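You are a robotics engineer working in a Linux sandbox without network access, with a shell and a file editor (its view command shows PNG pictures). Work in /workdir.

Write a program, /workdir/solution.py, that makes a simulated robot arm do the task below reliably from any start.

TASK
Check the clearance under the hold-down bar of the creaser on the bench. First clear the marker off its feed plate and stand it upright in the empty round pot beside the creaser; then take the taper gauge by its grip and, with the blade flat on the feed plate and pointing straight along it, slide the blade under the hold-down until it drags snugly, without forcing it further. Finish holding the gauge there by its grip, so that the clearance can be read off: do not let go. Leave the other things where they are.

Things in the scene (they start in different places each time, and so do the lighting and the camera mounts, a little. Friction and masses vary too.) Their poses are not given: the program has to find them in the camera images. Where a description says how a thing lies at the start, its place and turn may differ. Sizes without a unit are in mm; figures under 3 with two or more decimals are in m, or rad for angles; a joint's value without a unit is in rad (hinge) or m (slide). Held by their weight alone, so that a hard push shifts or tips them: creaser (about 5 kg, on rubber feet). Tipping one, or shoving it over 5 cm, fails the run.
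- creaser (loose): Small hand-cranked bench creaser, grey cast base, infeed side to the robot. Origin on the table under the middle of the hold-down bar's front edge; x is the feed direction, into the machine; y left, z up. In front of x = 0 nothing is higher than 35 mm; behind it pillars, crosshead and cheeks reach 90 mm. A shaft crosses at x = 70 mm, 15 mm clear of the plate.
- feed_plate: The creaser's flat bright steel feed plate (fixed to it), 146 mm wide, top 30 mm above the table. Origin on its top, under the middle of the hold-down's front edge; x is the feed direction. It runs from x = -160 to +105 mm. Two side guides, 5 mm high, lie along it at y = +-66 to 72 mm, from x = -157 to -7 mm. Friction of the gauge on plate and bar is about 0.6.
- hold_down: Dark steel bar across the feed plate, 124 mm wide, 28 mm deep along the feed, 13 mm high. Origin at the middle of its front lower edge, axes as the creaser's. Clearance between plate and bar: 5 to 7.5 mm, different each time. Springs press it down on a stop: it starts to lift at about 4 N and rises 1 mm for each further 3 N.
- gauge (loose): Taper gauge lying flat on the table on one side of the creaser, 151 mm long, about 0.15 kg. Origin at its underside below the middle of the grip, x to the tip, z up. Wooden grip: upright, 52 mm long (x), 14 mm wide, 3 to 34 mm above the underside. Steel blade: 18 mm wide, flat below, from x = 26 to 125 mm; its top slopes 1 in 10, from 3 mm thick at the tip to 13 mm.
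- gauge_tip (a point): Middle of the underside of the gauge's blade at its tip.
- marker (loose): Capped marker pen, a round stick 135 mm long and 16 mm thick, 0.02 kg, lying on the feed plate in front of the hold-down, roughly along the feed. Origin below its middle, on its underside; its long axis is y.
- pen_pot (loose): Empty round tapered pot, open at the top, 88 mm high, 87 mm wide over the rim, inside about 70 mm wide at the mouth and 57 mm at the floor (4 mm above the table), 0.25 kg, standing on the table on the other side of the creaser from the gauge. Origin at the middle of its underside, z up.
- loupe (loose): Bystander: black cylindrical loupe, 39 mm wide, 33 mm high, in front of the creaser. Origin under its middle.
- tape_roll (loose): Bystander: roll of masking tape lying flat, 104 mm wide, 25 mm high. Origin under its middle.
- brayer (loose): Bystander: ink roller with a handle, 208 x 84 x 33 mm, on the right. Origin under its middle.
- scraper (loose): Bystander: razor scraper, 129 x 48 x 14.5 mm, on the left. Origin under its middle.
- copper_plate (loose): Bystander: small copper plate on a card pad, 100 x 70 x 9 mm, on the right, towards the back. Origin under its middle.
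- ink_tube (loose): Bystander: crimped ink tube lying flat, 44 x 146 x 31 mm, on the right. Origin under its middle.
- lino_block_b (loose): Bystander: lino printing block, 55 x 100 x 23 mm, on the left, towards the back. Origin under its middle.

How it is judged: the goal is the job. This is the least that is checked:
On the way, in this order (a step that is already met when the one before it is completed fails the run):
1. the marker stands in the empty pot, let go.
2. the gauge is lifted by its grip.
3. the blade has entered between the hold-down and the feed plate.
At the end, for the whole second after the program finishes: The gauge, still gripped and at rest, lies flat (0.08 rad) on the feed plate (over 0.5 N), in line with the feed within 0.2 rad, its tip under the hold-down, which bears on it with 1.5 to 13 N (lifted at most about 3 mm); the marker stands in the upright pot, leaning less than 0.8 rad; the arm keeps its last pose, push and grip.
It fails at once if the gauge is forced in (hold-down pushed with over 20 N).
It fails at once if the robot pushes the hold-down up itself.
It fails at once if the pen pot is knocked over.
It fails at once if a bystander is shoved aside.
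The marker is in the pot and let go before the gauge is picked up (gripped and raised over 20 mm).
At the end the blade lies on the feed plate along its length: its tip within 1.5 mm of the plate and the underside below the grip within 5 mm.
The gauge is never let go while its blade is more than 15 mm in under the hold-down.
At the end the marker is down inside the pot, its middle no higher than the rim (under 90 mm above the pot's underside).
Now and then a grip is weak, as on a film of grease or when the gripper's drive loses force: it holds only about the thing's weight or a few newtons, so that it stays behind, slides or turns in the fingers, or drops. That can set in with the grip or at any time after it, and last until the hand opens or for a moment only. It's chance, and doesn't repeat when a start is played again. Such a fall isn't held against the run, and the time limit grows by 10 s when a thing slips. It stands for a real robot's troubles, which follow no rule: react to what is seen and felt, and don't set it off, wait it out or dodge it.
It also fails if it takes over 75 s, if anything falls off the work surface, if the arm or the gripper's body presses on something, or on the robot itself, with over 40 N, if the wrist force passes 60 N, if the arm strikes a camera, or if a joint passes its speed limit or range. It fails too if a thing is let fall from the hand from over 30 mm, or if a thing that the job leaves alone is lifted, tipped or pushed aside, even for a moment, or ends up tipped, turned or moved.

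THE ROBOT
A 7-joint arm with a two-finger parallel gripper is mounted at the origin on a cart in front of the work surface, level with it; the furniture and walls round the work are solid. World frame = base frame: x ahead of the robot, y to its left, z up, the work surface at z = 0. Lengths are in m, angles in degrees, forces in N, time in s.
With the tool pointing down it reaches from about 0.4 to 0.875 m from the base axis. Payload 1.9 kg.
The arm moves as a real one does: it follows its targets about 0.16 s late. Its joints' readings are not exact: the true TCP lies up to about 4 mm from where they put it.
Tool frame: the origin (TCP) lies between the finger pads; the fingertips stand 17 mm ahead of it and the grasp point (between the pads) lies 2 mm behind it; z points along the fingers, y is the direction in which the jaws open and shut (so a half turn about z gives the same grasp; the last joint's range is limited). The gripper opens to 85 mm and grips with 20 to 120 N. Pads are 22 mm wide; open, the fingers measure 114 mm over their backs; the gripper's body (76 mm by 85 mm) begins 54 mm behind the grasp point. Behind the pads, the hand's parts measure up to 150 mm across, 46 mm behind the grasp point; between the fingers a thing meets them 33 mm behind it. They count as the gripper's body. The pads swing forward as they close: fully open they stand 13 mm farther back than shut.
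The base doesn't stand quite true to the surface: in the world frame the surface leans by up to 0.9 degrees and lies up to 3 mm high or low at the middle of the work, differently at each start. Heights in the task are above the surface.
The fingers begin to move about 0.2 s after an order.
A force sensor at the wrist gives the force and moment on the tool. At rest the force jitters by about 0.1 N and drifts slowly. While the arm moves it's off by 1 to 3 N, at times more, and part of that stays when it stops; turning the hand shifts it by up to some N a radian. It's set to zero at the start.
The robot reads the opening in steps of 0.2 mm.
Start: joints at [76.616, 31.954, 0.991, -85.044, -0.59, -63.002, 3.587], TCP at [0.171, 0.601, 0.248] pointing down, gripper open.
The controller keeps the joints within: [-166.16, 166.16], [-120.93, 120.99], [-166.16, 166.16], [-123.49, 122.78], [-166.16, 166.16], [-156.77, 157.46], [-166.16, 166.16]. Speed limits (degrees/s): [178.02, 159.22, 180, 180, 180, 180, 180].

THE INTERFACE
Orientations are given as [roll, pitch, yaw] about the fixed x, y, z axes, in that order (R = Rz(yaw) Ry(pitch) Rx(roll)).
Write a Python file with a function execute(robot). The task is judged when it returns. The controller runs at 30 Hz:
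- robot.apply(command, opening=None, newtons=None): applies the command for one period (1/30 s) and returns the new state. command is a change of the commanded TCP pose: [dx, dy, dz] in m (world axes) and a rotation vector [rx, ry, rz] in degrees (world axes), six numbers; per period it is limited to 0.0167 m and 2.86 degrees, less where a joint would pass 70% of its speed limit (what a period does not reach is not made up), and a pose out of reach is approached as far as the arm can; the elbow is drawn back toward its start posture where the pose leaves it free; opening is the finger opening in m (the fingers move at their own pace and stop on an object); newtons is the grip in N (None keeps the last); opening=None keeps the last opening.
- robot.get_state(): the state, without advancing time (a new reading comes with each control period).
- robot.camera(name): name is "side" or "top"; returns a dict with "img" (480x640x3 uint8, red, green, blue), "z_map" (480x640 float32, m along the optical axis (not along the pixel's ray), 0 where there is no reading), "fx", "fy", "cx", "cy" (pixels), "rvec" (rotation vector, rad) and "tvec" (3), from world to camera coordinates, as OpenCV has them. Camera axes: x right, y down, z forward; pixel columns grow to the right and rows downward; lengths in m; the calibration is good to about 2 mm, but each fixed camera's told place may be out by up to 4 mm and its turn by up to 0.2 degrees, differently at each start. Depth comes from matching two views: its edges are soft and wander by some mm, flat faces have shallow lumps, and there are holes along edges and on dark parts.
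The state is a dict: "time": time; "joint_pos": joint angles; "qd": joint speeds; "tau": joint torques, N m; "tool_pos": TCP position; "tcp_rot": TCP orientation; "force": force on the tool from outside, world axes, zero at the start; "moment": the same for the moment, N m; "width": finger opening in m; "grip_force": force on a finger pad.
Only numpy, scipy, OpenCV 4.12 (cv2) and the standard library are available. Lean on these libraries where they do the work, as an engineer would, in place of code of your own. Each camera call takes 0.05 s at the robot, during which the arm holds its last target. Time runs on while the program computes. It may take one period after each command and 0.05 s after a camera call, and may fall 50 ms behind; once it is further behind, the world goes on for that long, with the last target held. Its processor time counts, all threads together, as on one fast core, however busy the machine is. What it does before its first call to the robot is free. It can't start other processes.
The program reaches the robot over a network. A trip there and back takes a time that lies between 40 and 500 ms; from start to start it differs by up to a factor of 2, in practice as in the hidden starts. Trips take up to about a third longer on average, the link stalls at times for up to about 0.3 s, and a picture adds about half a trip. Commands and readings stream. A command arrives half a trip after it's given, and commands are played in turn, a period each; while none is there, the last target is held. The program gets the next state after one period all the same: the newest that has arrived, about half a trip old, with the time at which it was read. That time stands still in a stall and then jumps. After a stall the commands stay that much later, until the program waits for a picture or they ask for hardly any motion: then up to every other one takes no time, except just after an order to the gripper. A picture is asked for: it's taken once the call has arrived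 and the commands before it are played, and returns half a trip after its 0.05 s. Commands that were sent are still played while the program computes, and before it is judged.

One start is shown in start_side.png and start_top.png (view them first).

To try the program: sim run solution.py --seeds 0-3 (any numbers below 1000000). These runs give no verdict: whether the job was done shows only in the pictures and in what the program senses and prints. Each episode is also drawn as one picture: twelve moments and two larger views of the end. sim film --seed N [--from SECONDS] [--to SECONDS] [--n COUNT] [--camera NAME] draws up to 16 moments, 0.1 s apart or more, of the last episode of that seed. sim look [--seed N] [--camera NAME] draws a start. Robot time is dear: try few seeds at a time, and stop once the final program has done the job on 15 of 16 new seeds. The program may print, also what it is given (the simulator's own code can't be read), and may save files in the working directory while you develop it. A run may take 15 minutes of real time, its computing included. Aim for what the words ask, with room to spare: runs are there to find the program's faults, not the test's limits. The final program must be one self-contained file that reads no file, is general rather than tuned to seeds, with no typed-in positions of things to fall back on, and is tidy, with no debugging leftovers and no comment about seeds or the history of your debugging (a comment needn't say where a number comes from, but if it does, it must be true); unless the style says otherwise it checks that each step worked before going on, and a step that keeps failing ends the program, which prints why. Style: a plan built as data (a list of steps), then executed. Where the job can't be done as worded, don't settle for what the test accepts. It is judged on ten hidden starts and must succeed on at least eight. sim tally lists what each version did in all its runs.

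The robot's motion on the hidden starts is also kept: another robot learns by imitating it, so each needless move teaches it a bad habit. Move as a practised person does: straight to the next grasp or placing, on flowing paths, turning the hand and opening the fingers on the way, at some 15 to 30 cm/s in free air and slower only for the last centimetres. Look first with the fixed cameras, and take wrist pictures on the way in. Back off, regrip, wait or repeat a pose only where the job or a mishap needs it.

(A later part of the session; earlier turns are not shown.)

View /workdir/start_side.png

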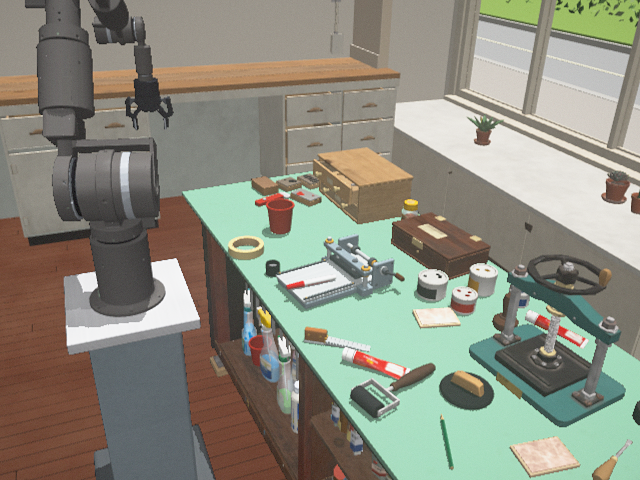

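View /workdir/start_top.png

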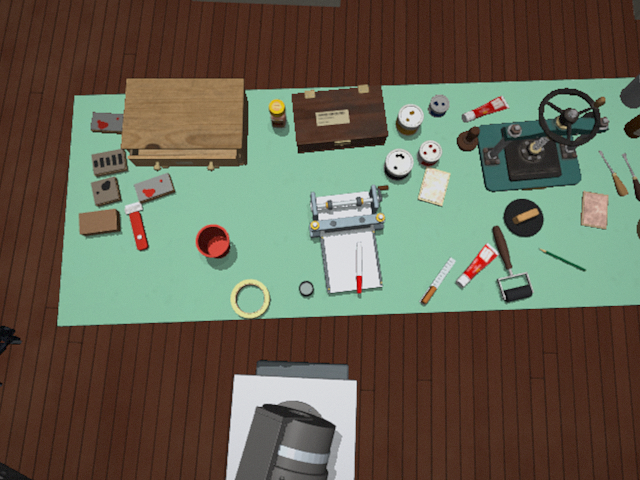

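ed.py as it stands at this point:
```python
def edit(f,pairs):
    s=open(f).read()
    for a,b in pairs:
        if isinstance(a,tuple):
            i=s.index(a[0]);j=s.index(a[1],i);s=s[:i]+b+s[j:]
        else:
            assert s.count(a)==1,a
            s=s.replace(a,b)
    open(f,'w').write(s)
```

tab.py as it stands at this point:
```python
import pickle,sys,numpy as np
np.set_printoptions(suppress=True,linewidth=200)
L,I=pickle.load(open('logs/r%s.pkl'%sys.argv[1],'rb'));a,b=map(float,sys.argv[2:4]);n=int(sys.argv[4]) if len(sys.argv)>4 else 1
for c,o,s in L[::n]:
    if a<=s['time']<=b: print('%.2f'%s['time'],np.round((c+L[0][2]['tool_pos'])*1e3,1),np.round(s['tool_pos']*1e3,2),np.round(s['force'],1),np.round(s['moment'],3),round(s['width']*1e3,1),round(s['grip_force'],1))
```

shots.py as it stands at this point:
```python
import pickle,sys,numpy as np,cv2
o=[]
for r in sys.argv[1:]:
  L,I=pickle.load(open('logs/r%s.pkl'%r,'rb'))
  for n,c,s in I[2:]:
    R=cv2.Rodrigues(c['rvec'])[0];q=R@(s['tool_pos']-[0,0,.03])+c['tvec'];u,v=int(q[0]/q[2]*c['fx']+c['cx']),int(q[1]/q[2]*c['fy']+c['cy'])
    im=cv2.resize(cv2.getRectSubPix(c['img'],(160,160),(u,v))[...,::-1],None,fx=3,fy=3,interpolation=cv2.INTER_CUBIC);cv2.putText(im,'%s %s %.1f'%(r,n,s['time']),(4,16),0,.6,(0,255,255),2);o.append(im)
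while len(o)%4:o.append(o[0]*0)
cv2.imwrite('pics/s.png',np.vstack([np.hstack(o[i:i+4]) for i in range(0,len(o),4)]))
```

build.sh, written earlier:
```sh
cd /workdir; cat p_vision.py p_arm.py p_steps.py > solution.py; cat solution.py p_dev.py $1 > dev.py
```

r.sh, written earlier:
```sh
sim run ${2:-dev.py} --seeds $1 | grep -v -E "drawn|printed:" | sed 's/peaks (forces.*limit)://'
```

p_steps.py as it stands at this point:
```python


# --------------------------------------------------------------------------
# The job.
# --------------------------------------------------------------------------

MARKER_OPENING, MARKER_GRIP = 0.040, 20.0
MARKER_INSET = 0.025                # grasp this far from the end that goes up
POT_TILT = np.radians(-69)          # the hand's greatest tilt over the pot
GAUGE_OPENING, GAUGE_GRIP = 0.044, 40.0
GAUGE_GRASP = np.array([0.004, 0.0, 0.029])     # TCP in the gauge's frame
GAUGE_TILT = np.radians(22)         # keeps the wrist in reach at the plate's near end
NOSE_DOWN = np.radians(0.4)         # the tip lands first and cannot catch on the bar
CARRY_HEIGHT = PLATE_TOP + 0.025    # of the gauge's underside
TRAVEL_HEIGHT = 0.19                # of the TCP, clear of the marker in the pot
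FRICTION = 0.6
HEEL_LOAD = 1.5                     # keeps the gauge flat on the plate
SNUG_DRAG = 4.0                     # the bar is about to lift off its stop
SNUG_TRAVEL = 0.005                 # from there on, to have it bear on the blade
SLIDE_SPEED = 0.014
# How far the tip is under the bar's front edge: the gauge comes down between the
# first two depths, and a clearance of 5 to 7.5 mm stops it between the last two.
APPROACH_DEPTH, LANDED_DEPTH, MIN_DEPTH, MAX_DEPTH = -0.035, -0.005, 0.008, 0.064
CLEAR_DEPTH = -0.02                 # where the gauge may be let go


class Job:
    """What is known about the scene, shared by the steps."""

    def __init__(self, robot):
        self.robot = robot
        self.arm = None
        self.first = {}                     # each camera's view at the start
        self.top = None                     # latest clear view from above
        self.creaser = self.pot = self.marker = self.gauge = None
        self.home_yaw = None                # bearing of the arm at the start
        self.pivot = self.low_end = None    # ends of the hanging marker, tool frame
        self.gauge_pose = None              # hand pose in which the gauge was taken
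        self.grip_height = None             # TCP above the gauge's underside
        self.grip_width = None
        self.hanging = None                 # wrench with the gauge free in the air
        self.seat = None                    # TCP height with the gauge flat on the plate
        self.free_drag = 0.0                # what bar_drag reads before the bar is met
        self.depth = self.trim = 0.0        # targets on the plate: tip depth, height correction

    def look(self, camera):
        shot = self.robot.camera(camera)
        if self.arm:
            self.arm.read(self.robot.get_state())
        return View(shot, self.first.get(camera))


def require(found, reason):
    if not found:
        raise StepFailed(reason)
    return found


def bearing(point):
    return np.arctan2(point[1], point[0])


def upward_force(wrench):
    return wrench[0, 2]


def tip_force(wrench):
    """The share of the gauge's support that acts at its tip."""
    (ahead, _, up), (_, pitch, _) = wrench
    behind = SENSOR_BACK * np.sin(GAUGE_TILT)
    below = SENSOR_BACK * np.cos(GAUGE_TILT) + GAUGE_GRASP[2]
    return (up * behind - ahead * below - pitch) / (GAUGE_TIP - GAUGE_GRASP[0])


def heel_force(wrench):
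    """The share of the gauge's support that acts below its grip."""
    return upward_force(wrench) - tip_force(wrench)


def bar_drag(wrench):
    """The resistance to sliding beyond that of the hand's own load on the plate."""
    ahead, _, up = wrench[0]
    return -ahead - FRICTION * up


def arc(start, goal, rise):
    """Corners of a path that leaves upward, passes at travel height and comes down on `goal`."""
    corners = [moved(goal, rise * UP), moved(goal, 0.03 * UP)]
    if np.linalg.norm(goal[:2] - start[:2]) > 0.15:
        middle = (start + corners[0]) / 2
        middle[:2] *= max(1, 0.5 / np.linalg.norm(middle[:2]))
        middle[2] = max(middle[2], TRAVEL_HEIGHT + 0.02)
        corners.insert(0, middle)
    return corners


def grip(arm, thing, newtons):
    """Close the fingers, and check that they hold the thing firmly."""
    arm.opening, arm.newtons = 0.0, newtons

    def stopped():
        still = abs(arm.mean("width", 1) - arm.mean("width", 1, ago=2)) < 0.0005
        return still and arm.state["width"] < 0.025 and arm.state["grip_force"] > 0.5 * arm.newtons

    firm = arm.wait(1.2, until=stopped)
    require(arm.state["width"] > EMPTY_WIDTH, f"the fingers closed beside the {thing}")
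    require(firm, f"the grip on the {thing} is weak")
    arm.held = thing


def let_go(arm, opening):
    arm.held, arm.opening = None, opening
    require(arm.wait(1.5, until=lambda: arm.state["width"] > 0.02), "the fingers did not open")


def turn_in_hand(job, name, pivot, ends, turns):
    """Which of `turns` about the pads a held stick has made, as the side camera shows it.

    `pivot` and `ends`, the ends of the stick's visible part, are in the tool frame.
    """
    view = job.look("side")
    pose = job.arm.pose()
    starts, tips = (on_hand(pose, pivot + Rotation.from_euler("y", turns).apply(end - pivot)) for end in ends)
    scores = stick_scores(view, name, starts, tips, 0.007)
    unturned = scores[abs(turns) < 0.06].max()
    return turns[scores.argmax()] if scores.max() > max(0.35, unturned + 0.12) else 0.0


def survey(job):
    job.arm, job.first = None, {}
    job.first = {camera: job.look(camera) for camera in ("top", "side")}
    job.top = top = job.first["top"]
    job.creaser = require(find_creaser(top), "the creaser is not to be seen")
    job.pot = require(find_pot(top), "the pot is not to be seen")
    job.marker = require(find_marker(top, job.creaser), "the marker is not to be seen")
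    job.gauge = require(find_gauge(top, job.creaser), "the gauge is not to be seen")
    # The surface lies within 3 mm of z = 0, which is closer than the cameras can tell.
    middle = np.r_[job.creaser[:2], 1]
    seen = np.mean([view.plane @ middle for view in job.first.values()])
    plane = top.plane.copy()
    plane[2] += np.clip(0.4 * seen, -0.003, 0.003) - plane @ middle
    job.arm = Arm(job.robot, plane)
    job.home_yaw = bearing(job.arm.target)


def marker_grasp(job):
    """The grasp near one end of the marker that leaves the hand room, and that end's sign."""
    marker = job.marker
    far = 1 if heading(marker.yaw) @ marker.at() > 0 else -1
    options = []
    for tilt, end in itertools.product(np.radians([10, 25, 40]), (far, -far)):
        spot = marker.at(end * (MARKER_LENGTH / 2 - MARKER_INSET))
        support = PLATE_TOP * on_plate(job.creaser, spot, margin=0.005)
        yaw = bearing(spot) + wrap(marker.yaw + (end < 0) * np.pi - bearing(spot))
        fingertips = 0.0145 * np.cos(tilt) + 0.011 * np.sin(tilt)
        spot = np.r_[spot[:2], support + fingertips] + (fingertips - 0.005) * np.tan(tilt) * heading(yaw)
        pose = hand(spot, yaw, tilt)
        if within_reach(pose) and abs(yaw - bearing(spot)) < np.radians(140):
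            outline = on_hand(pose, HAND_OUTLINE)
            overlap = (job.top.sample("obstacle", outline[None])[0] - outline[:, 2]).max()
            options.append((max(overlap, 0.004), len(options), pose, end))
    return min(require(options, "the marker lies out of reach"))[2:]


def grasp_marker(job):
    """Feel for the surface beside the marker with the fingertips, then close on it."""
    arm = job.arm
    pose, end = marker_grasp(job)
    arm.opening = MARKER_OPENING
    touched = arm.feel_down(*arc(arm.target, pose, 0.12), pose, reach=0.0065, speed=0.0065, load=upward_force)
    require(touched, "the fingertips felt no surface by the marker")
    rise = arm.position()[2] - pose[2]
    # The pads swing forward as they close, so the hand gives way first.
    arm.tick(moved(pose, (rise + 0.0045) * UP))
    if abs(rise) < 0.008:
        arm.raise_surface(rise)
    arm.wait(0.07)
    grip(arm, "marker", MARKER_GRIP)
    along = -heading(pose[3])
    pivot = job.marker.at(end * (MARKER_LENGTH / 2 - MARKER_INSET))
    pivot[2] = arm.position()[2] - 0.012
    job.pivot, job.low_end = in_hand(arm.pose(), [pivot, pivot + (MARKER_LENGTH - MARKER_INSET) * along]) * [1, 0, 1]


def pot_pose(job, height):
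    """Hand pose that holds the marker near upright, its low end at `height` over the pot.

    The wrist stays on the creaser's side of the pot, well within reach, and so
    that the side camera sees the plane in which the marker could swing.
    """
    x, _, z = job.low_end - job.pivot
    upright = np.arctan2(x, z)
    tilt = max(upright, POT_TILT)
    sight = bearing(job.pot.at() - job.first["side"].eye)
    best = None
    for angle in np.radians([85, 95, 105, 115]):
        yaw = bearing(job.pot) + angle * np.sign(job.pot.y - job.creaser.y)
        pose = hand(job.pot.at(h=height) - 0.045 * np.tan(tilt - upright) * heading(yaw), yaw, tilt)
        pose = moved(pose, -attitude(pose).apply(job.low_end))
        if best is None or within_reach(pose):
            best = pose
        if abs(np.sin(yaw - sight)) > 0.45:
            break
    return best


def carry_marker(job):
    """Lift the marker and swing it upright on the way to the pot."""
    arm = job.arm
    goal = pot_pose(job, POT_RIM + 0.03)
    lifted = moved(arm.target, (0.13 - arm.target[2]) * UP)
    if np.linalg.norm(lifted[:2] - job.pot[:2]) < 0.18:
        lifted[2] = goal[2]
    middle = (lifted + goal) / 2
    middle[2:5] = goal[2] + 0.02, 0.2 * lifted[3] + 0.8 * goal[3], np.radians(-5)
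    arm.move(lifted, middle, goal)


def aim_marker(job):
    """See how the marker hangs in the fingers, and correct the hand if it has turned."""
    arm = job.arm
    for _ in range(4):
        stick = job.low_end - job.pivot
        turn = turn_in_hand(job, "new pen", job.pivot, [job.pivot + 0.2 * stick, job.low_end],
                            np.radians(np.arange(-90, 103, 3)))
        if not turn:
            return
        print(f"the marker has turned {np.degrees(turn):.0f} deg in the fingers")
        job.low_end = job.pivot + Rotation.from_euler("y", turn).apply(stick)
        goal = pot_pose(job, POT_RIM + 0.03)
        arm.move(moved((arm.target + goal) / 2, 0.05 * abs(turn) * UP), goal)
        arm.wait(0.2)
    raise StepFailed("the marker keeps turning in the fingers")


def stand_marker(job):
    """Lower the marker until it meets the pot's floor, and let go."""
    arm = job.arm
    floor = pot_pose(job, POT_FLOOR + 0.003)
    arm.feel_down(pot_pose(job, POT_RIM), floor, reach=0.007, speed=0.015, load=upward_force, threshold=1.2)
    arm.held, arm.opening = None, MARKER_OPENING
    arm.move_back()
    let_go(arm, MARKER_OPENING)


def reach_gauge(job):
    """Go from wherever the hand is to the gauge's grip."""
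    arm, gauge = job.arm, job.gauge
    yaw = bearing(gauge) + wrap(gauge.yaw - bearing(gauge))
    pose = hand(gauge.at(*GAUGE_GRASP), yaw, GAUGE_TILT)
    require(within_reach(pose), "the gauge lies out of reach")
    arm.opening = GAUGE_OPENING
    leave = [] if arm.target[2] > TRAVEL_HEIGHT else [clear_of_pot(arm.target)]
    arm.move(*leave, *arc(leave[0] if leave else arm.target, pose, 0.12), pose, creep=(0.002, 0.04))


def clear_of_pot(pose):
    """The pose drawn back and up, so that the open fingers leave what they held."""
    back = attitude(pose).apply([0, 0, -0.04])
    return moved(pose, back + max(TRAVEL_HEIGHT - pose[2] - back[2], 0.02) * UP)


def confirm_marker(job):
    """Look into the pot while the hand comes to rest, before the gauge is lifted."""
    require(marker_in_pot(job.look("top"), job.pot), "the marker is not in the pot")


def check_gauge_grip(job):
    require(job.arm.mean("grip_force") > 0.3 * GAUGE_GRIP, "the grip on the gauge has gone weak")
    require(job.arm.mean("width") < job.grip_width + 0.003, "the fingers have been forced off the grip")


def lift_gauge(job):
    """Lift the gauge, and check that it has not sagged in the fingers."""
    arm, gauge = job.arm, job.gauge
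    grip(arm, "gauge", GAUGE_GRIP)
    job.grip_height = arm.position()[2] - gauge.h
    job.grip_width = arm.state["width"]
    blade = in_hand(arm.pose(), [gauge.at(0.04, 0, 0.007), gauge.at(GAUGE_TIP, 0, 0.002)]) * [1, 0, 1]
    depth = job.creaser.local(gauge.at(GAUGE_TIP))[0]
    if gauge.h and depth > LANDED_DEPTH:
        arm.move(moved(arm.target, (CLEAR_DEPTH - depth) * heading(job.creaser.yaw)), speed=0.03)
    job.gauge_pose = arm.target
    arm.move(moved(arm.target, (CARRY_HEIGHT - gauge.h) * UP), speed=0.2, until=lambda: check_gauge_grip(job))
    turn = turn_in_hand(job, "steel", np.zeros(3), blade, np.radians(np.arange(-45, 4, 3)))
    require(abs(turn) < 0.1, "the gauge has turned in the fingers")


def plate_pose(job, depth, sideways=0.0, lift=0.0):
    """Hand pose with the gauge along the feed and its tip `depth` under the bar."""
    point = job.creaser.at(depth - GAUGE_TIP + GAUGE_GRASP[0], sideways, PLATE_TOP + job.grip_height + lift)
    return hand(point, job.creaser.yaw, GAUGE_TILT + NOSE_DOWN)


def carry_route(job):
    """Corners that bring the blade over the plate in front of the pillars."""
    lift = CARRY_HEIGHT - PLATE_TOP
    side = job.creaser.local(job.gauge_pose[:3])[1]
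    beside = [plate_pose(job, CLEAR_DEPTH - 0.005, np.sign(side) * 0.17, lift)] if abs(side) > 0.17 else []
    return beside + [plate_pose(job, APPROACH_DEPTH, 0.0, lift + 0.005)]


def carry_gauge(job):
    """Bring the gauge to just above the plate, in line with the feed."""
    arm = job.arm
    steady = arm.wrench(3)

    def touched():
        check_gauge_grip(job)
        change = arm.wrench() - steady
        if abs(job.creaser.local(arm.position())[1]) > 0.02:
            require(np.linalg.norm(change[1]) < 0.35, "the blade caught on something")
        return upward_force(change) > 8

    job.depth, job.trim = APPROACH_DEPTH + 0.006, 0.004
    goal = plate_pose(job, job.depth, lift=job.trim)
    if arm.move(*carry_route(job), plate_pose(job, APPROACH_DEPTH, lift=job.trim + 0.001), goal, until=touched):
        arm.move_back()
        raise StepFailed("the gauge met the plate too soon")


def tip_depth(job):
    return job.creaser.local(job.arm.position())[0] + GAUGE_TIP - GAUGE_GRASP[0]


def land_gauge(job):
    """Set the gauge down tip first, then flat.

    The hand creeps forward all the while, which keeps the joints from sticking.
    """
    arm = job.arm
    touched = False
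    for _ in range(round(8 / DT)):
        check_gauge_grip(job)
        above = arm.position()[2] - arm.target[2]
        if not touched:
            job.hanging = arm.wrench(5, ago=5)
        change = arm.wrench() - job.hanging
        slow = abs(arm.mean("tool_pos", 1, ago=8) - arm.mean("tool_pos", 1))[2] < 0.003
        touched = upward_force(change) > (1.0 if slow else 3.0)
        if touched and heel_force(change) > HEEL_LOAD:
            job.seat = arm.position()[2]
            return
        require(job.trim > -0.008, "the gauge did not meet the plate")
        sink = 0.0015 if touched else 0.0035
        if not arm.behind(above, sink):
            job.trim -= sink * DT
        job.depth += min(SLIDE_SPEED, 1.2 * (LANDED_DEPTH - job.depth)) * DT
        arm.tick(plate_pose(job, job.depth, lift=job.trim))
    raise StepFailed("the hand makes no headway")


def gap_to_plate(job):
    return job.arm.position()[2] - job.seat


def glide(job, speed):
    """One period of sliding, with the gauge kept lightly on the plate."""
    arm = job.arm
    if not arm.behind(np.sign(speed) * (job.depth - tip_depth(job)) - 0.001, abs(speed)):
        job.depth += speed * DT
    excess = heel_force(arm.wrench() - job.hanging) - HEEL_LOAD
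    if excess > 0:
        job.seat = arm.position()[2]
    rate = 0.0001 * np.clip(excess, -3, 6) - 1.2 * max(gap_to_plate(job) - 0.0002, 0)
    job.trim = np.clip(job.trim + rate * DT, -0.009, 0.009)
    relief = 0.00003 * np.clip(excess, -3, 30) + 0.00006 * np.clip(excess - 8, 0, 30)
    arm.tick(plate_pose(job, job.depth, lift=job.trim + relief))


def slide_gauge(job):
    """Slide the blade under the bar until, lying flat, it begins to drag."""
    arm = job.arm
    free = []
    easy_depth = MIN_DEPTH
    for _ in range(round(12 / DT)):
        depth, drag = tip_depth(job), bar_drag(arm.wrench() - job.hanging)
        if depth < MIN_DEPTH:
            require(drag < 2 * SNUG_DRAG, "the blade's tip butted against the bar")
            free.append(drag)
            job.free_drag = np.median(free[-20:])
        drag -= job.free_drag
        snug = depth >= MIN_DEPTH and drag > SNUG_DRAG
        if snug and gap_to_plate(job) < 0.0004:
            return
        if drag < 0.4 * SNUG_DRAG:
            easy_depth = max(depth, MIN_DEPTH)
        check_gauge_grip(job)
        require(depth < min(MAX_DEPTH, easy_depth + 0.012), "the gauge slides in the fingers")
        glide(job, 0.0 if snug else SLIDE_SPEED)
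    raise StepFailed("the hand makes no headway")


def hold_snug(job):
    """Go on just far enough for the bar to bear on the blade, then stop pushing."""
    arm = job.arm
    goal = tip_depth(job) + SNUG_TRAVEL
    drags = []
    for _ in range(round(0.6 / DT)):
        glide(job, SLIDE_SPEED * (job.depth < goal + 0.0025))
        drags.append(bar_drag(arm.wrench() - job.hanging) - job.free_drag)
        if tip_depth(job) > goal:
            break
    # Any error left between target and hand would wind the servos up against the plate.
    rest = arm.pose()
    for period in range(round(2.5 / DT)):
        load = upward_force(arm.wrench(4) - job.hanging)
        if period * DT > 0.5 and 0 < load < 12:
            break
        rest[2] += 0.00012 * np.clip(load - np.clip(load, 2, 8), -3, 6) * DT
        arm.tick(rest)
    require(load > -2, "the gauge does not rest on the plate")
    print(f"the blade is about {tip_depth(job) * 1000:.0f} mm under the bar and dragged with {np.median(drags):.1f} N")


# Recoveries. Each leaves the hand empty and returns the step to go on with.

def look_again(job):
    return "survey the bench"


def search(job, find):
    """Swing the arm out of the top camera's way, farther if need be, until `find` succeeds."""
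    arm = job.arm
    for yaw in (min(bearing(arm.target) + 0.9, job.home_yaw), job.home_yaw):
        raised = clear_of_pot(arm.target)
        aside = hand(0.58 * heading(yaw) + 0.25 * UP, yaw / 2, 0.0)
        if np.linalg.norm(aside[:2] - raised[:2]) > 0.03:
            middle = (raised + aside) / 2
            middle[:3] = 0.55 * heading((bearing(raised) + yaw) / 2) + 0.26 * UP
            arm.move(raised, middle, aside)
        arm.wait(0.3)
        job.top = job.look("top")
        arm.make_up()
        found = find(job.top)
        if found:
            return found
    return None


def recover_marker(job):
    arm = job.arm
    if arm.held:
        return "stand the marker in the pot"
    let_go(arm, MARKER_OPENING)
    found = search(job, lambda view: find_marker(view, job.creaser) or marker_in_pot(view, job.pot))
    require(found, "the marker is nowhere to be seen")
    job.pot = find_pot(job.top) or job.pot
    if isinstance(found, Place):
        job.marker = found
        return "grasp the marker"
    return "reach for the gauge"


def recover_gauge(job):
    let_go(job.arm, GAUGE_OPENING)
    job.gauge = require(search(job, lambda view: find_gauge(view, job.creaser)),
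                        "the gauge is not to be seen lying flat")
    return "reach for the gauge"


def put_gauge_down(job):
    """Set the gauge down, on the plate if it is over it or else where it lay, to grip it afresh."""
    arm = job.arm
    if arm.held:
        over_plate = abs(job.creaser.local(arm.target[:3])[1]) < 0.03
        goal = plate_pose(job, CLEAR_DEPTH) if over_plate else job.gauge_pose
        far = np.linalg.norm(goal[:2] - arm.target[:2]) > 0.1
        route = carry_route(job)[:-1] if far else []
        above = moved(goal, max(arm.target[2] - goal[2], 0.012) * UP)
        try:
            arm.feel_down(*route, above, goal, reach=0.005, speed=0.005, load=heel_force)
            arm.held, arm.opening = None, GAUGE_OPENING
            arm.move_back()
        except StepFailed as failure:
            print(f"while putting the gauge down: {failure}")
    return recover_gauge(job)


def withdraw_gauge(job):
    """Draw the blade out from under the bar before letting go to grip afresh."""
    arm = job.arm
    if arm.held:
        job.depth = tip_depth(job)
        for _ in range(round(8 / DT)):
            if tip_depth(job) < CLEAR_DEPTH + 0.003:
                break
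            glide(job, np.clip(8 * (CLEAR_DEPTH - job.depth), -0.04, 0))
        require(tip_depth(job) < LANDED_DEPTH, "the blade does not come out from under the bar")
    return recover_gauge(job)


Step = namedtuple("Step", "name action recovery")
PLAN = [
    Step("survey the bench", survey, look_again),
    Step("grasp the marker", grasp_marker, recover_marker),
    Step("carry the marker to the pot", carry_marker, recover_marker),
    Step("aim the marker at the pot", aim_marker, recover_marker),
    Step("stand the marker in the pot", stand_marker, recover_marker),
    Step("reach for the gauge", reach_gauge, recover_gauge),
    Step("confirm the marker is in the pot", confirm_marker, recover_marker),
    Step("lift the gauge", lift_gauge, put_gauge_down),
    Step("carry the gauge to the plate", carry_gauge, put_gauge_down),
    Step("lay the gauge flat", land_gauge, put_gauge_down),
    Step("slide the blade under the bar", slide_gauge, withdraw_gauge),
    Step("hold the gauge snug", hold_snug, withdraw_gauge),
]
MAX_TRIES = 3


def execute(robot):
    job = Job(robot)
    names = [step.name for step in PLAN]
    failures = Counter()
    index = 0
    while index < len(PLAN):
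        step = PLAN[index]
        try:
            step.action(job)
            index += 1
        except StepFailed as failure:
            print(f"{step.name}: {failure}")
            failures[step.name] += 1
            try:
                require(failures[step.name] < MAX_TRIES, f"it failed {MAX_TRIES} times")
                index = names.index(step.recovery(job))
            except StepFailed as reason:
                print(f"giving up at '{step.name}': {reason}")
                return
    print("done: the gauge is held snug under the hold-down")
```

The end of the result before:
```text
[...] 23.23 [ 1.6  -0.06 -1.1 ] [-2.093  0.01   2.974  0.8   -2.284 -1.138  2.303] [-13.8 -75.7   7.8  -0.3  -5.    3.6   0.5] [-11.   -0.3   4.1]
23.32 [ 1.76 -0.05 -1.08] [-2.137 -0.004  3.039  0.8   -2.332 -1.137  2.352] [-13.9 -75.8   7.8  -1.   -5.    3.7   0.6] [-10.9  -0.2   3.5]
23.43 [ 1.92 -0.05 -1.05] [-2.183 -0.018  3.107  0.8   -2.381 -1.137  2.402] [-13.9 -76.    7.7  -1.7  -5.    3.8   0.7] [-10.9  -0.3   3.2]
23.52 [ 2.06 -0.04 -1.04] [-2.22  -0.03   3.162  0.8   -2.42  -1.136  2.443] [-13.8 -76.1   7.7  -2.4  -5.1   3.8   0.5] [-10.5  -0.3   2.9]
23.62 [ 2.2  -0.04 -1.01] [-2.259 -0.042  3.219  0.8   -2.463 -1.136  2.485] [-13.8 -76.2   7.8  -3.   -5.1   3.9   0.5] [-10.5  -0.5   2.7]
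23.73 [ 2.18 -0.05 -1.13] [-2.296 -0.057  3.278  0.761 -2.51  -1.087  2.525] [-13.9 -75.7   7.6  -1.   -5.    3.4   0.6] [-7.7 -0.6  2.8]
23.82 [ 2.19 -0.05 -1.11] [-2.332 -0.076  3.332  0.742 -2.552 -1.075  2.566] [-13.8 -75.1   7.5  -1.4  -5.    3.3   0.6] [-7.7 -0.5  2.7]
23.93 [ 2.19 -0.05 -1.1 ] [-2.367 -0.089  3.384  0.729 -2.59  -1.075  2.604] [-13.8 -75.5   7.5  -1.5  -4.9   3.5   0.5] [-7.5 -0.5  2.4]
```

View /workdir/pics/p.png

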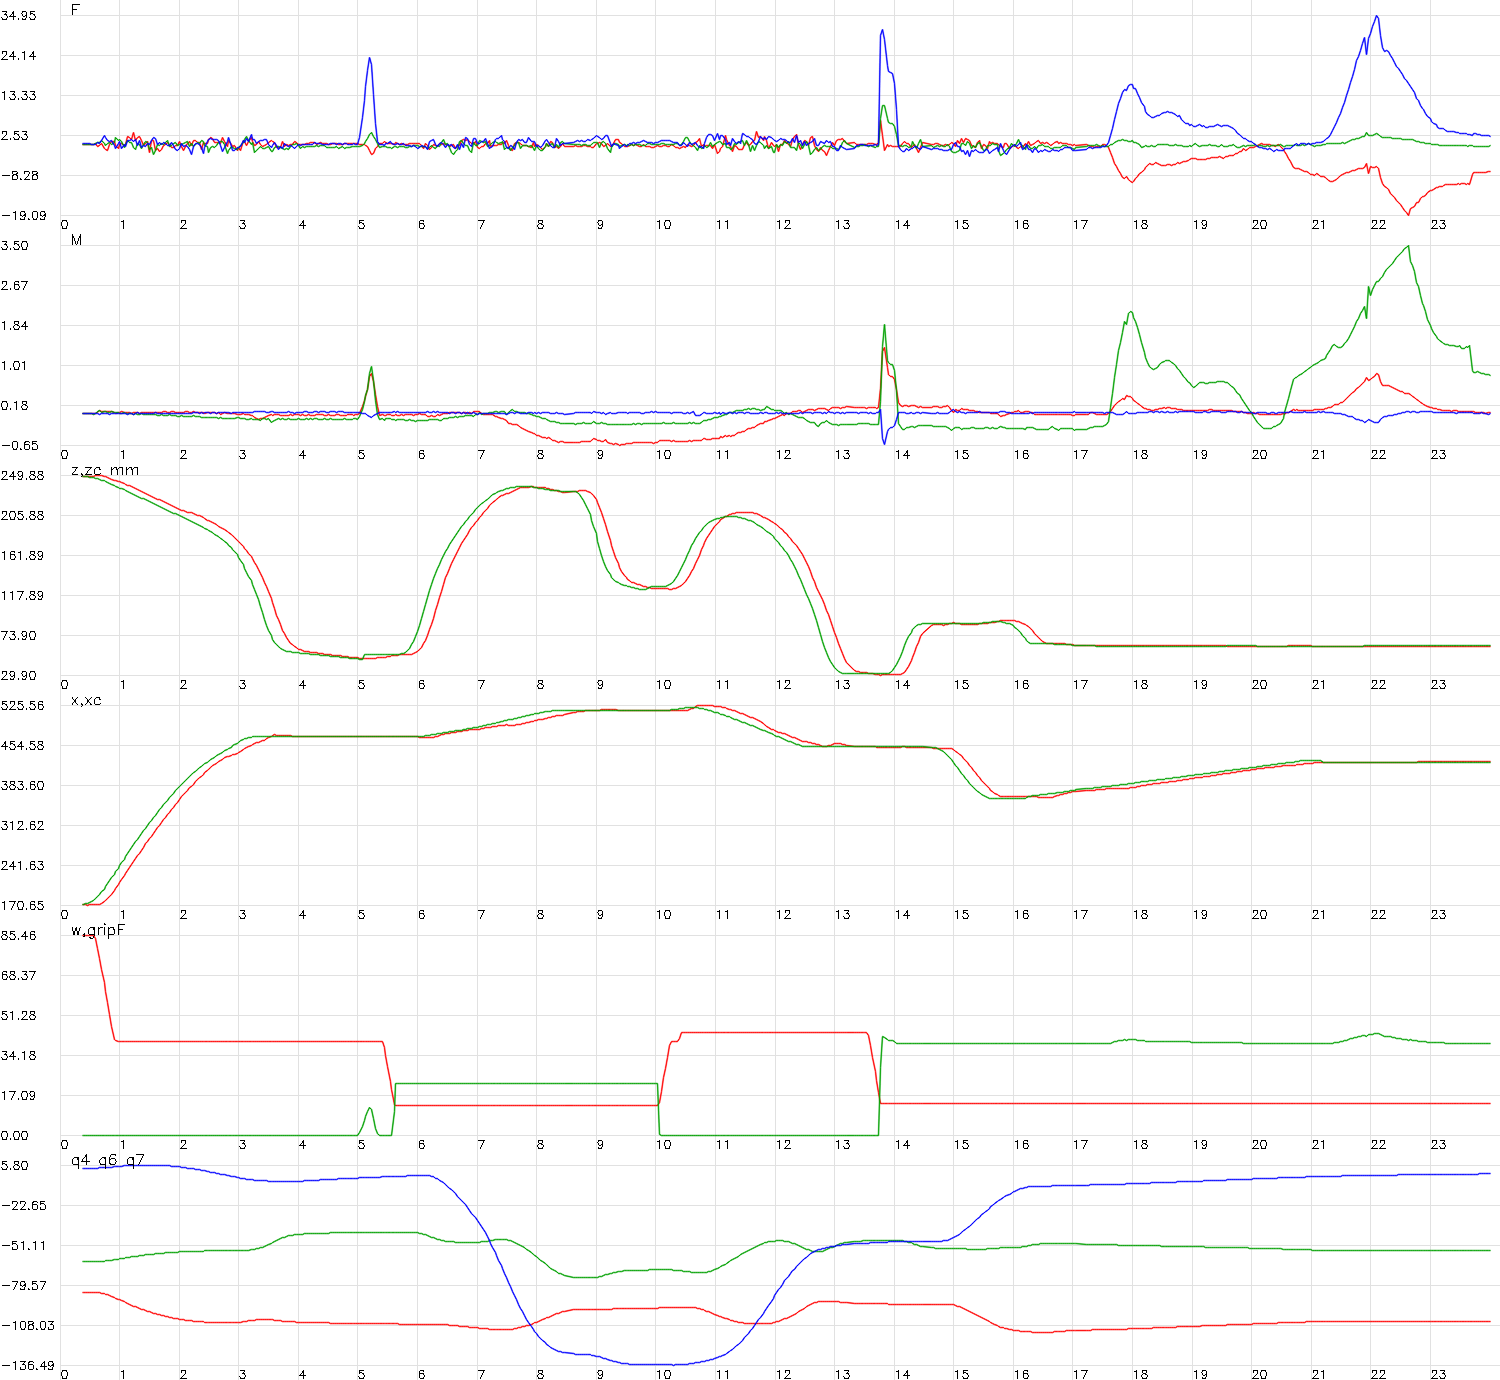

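```bash
cd /workdir; python3 - <<'E'
from ed import edit
edit('p_steps.py',[
("reach=0.0065, speed=0.0065","reach=0.006, speed=0.0055"),
("0.0145 * np.cos","0.014 * np.cos"),
('''        if period * DT > 0.5 and 0 < load < 12:
            break
        rest[2] += 0.00012 * np.clip(load - np.clip(load, 2, 8), -3, 6) * DT
        arm.tick(rest)
''','''        if period * DT > 0.5 and 0 < load < 10:
            break
        excess = load - np.clip(load, 2, 5)
        rest[2] += 0.0001 * np.clip(excess, -3, 3) * DT
        arm.tick(moved(rest, 0.00008 * np.clip(excess, 0, 25) * UP))
'''),
])
E
cat > f1.py <<'E'
PLANS=[('carry the marker to the pot',35,8,.03),('carry the gauge to the plate',18,8,.03)]
def FAULT(s,o,n,job):
    s.done=getattr(s,'done',{})
    for i,(st,k,d,w) in enumerate(PLANS):
        if i not in s.done and s.step==st and len(s.L)-s.k0>=k: s.done[i]=len(s.L)
        if i in s.done and len(s.L)<s.done[i]+d: return (w if w>.005 else job.arm.state['width']+w if len(s.L)==s.done[i] else s.L[-1][1]),n
    return o,n
E
sh build.sh f1.py; sh r.sh 11-12
sed 's/^PLANS=.*/PLANS=[("carry the marker to the pot",70,8,.03),("slide the blade under the bar",10,60,.0006)]/' f1.py > f2.py; sh build.sh f2.py; sh r.sh 13-14
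```

```text
seed 11: ran (52.89 s, 0.58 s of it while the program computed)
   {'wrist_N': 51.88, 'joint_speed': 0.41}
    [ 0.536 -0.129  0.    -0.182] [ 0.438 -0.335  0.    -3.086] [ 0.439 -0.092  0.03  -0.363] [ 0.544  0.293  0.    -0.377]
    rise -0.6 w 12.7
    carry the marker to the pot: the marker slipped out of the fingers
    rise -0.4 w 14.4
    carry the gauge to the plate: the grip on the gauge has gone weak
    while putting the gauge down: the gauge slipped out of the fingers
    lift the gauge: the hand ran into something
    lift the gauge: the hand ran into something
    lift the gauge: the hand ran into something
    giving up at 'lift the gauge': it failed 3 times
    log 1839764 | survey 0.0, grasp_marker 0.5, carry_marker 6.4, grasp_marker 11.8, carry_marker 16.0, aim_marker 20.1, stand_marker 20.3, reach_gauge 22.5, confirm_marker 25.9, lift_gauge 26.0, carry_gauge 27.4, reach_gauge 32.3, confirm_marker 34.8, lift_gauge 35.0, reach_gauge 39.4, confirm_marker 42.1, lift_gauge 42.4, reach_gauge 46.8, confirm_marker 49.5, lift_gauge 49.6, end 50.4
seed 12: ran (45.35 s, 0.34 s of it while the program computed)
   {'wrist_N': 25.18, 'joint_speed': 0.44}
    [ 0.545 -0.051 -0.    -0.129] [ 0.469 -0.345 -0.    -3.065] [ 0.444 -0.049  0.03  -0.321] [0.421 0.387 0.    0.44 ]
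    rise 1.9 w 12.5
    carry the marker to the pot: the marker slipped out of the fingers
    rise 2.1 w 14.0
    carry the gauge to the plate: the grip on the gauge has gone weak
    while putting the gauge down: the gauge slipped out of the fingers
    trim 0.6
    the blade is about 49 mm under the bar and dragged with 7.6 N
    done: the gauge is held snug under the hold-down
    after: drag 1.6 up 13.0 heel 5.8
    log 1785989 | survey 0.0, grasp_marker 0.4, carry_marker 5.6, grasp_marker 10.8, carry_marker 15.6, aim_marker 18.2, stand_marker 18.3, reach_gauge 20.5, confirm_marker 24.4, lift_gauge 24.5, carry_gauge 25.8, reach_gauge 30.5, confirm_marker 33.0, lift_gauge 33.2, carry_gauge 34.5, land_gauge 36.2, slide_gauge 37.4, hold_snug 41.8, end 42.9
2 run
seed 13: ran (59.35 s, 0.32 s of it while the program computed)
   {'wrist_N': 53.6, 'joint_speed': 0.54}
    [ 0.622 -0.017  0.    -0.094] [ 0.536 -0.239 -0.    -2.772] [ 0.521  0.01   0.03  -0.342] [0.404 0.219 0.    0.517]
    rise -3.4 w 12.5
    the marker has turned -78 deg in the fingers
    aim the marker at the pot: the marker slipped out of the fingers
    rise -4.4 w 13.8
    trim -0.8
    slide the blade under the bar: the grip on the gauge has gone weak
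    lift the gauge: the hand ran into something
    lift the gauge: the hand ran into something
    lift the gauge: the hand ran into something
    giving up at 'lift the gauge': it failed 3 times
    after: drag -30.1 up 46.4 heel 44.3
    log 2006895 | survey 0.0, grasp_marker 0.5, carry_marker 6.7, aim_marker 9.5, grasp_marker 13.6, carry_marker 19.3, aim_marker 21.5, stand_marker 22.0, reach_gauge 24.4, confirm_marker 28.2, lift_gauge 28.5, carry_gauge 29.8, land_gauge 31.5, slide_gauge 33.1, reach_gauge 38.8, confirm_marker 41.5, lift_gauge 41.8, reach_gauge 46.0, confirm_marker 48.7, lift_gauge 48.8, reach_gauge 53.2, confirm_marker 55.9, lift_gauge 56.1, end 56.9
seed 14: ran (39.18 s, 0.33 s of it while the program computed)
   {'wrist_N': 28.8, 'joint_speed': 0.46}
    [0.611 0.036 0.    0.139] [ 0.555 -0.223  0.     2.855] [0.518 0.024 0.03  0.245] [ 0.388  0.225  0.    -0.265]
    rise -1.4 w 12.5
    carry the marker to the pot: the marker slipped out of the fingers
    rise -1.6 w 14.0
    the marker has turned -18 deg in the fingers
    trim -0.3
    the blade is about 46 mm under the bar and dragged with 6.7 N
    done: the gauge is held snug under the hold-down
    after: drag 7.0 up 3.1 heel -1.3
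    log 1967630 | survey 0.0, grasp_marker 0.6, carry_marker 6.3, grasp_marker 13.2, carry_marker 17.8, aim_marker 21.6, stand_marker 22.6, reach_gauge 23.9, confirm_marker 27.2, lift_gauge 27.4, carry_gauge 28.7, land_gauge 30.2, slide_gauge 31.7, hold_snug 35.7, end 36.7
2 run
```

```bash
cd /workdir; python3 tab.py 1839764 34.6 36.5 2; python3 tab.py 2006895 41.3 43 2;  python3 shots.py 2006895 1967630; cp pics/s.png pics/p1.png; python3 shots.py 1839764 
```

View /workdir/pics/p1.png

```text
34.64 [481.6 159.   28. ] [485.43 154.75  62.03] [-0.9  0.2 -0.3] [-0.046 -0.249  0.002] 43.9 0.0
34.71 [481.6 159.   25.1] [484.98 154.96  50.  ] [-0.3  1.  -0.3] [-0.047 -0.251  0.002] 43.9 0.0
34.77 [481.6 159.   24. ] [483.83 155.84  40.34] [ 0.5  1.4 -1. ] [-0.047 -0.247  0.009] 43.9 0.0
35.00 [481.6 159.   23.8] [481.89 159.92  26.71] [ 0.3  0.2 -0.1] [-0.056 -0.239  0.002] 43.9 0.0
35.07 [481.6 159.   23.8] [481.94 160.35  26.21] [-0.2  0.7  0.5] [-0.017 -0.227 -0.01 ] 43.9 0.0
35.13 [481.6 159.   23.8] [482.2  159.9   26.03] [0.  0.4 0.2] [-0.04  -0.231  0.012] 43.9 0.0
35.20 [481.6 159.   23.8] [482.21 159.76  25.85] [-0.2  0.5  0.2] [-0.051 -0.24   0.009] 43.9 0.0
35.27 [481.6 159.   23.8] [482.13 159.71  25.65] [-0.2  0.5  0.2] [-0.046 -0.236  0.006] 40.4 0.0
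35.33 [481.6 159.   23.8] [482.04 159.66  25.46] [-0.1  0.2  0. ] [-0.042 -0.242 -0.002] 30.7 0.0
35.40 [481.6 159.   23.8] [481.94 159.59  25.27] [-0.2  0.2  0. ] [-0.05  -0.24  -0.001] 20.8 0.0
35.47 [481.6 159.   23.8] [481.9  159.41  25.25] [-0.6 -0.1  3. ] [-0.034 -0.104 -0.035] 13.1 39.9
35.53 [481.6 159.   23.8] [481.92 159.42  25.21] [-4.4 -0.5 18.6] [0.086 1.655 0.064] 13.1 41.9
35.60 [481.6 159.   24.6] [481.9  159.41  25.17] [-2.   0.3 28. ] [ 0.333  1.809 -0.012] 13.1 43.1
35.67 [481.6 159.   27.7] [481.92 159.41  25.15] [-4.2 -0.1 36.4] [0.337 2.71  0.039] 13.1 44.0
35.73 [481.7 159.1  25.9] [481.92 159.41  25.14] [-4.2  0.  38.3] [0.403 2.773 0.034] 13.1 44.4
35.80 [481.8 159.2  24.2] [481.91 159.41  25.14] [-1.9  0.6 37.8] [ 0.52   2.325 -0.044] 13.1 44.4
35.87 [481.8 159.2  24.3] [481.91 159.41  25.16] [-1.1  0.4 32.4] [ 0.442  1.853 -0.039] 13.1 43.7
35.93 [481.8 159.2  24.2] [481.91 159.42  25.13] [-1.   0.3 39.8] [ 0.486  2.293 -0.049] 13.1 44.7
36.00 [481.8 159.3  24.2] [481.93 159.43  25.11] [-4.3 -0.4 45.5] [0.414 3.214 0.061] 13.1 45.3
36.07 [481.8 159.3  24.2] [481.93 159.43  25.11] [-4.4 -0.4 47.6] [0.431 3.331 0.061] 13.1 45.5
36.13 [481.8 159.3  24.2] [481.91 159.41  24.5 ] [ 1.8  1.2 -0.9] [ 0.031 -0.37  -0.038] 15.5 0.0
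36.20 [481.8 159.2  24.5] [481.4  159.44  23.8 ] [-0.7  0.2 -0.6] [-0.06  -0.225  0.014] 25.2 0.0
36.27 [482.  159.2  26.4] [481.02 159.47  23.67] [ 0.   0.1 -0.3] [-0.038 -0.247  0.005] 35.2 0.0
36.33 [482.4 159.2  30.8] [481.   159.41  23.61] [-0.   0.3  0. ] [-0.048 -0.235 -0.001] 43.6 0.0
36.40 [483.  159.2  38.6] [481.04 159.34  23.55] [-0.1  0.2 -0.2] [-0.038 -0.236 -0.003] 43.9 0.0
36.47 [483.7 159.5  49.4] [481.59 159.35  24.36] [-0.1  0.2 -0.5] [-0.056 -0.23   0.008] 43.9 0.0
41.32 [484.2  -1.9  59.9] [483.74  -3.69 122.61] [ 0.4 -0.7  0.2] [-0.054 -0.219 -0.001] 43.9 0.0
41.38 [484.2  -1.9  57.5] [486.9   -4.25 108.9 ] [ 1.7 -1.  -0.3] [-0.042 -0.276 -0.009] 43.9 0.0
41.45 [484.2  -1.9  56.8] [487.15  -4.09  95.21] [-0.1  1.  -0.1] [-0.035 -0.251 -0.022] 43.9 0.0
41.83 [484.2  -1.9  56.8] [484.84  -1.5   59.6 ] [ 0.6  0.3 -0.1] [-0.032 -0.246 -0.013] 43.9 0.0
41.89 [484.2  -1.9  56.8] [484.94  -1.52  59.17] [ 0.8  0.6 -0.1] [-0.035 -0.23  -0.013] 43.9 0.0
41.96 [484.2  -1.9  56.8] [484.98  -1.6   58.97] [1.  0.4 0.1] [-0.037 -0.231 -0.015] 43.9 0.0
42.02 [484.2  -1.9  56.8] [484.91  -1.63  58.76] [ 0.8  0.6 -0. ] [-0.03  -0.237 -0.006] 43.9 0.0
42.08 [484.2  -1.9  56.8] [484.81  -1.59  58.56] [ 1.   0.4 -0.2] [-0.023 -0.24  -0.021] 40.4 0.0
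42.16 [484.2  -1.9  56.8] [484.68  -1.56  58.3 ] [ 0.7  0.6 -0.4] [-0.042 -0.231 -0.025] 29.5 0.0
42.23 [484.2  -1.9  56.8] [484.57  -1.57  58.09] [ 1.1  0.5 -0.1] [-0.037 -0.244 -0.021] 19.4 0.0
42.29 [484.2  -1.9  56.8] [484.46  -1.81  58.05] [0.2 0.5 9.7] [0.074 0.545 0.008] 13.3 41.1
42.36 [484.2  -1.9  56.8] [484.46  -1.83  57.98] [-1.   1.6 19.6] [ 0.387  1.323 -0.046] 13.3 42.5
42.42 [484.2  -1.9  57.5] [484.46  -1.83  57.93] [-1.8  2.1 28.3] [ 0.566  1.998 -0.092] 13.3 43.6
42.49 [484.2  -1.9  60.7] [484.46  -1.84  57.88] [-2.6  2.8 36.2] [ 0.77   2.641 -0.131] 13.3 44.6
42.55 [484.3  -2.   58.8] [484.44  -1.84  57.87] [-0.8  3.  37.3] [ 0.817  2.372 -0.162] 13.3 44.9
42.62 [484.3  -2.   56.9] [484.44  -1.83  57.9 ] [-0.2  2.3 30.2] [ 0.643  1.784 -0.144] 13.3 44.1
42.69 [484.3  -2.   57. ] [484.47  -1.82  57.93] [-2.6  2.  27.8] [ 0.546  2.015 -0.078] 13.3 43.5
42.76 [484.3  -2.   57. ] [484.44  -1.84  57.89] [ 1.   3.  34.8] [ 0.784  1.815 -0.179] 13.3 44.5
42.83 [484.3  -2.   56.9] [484.45  -1.84  57.84] [-1.6  3.4 42.9] [ 0.911  2.786 -0.202] 13.3 45.5
42.89 [484.3  -2.   56.9] [484.45  -1.84  57.82] [-2.5  3.8 46. ] [ 1.007  3.125 -0.227] 13.3 45.9
42.96 [484.3  -2.   56.9] [484.39  -1.83  56.9 ] [ 0.2  0.5 -1.2] [-0.045 -0.233 -0.007] 18.0 0.0
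```

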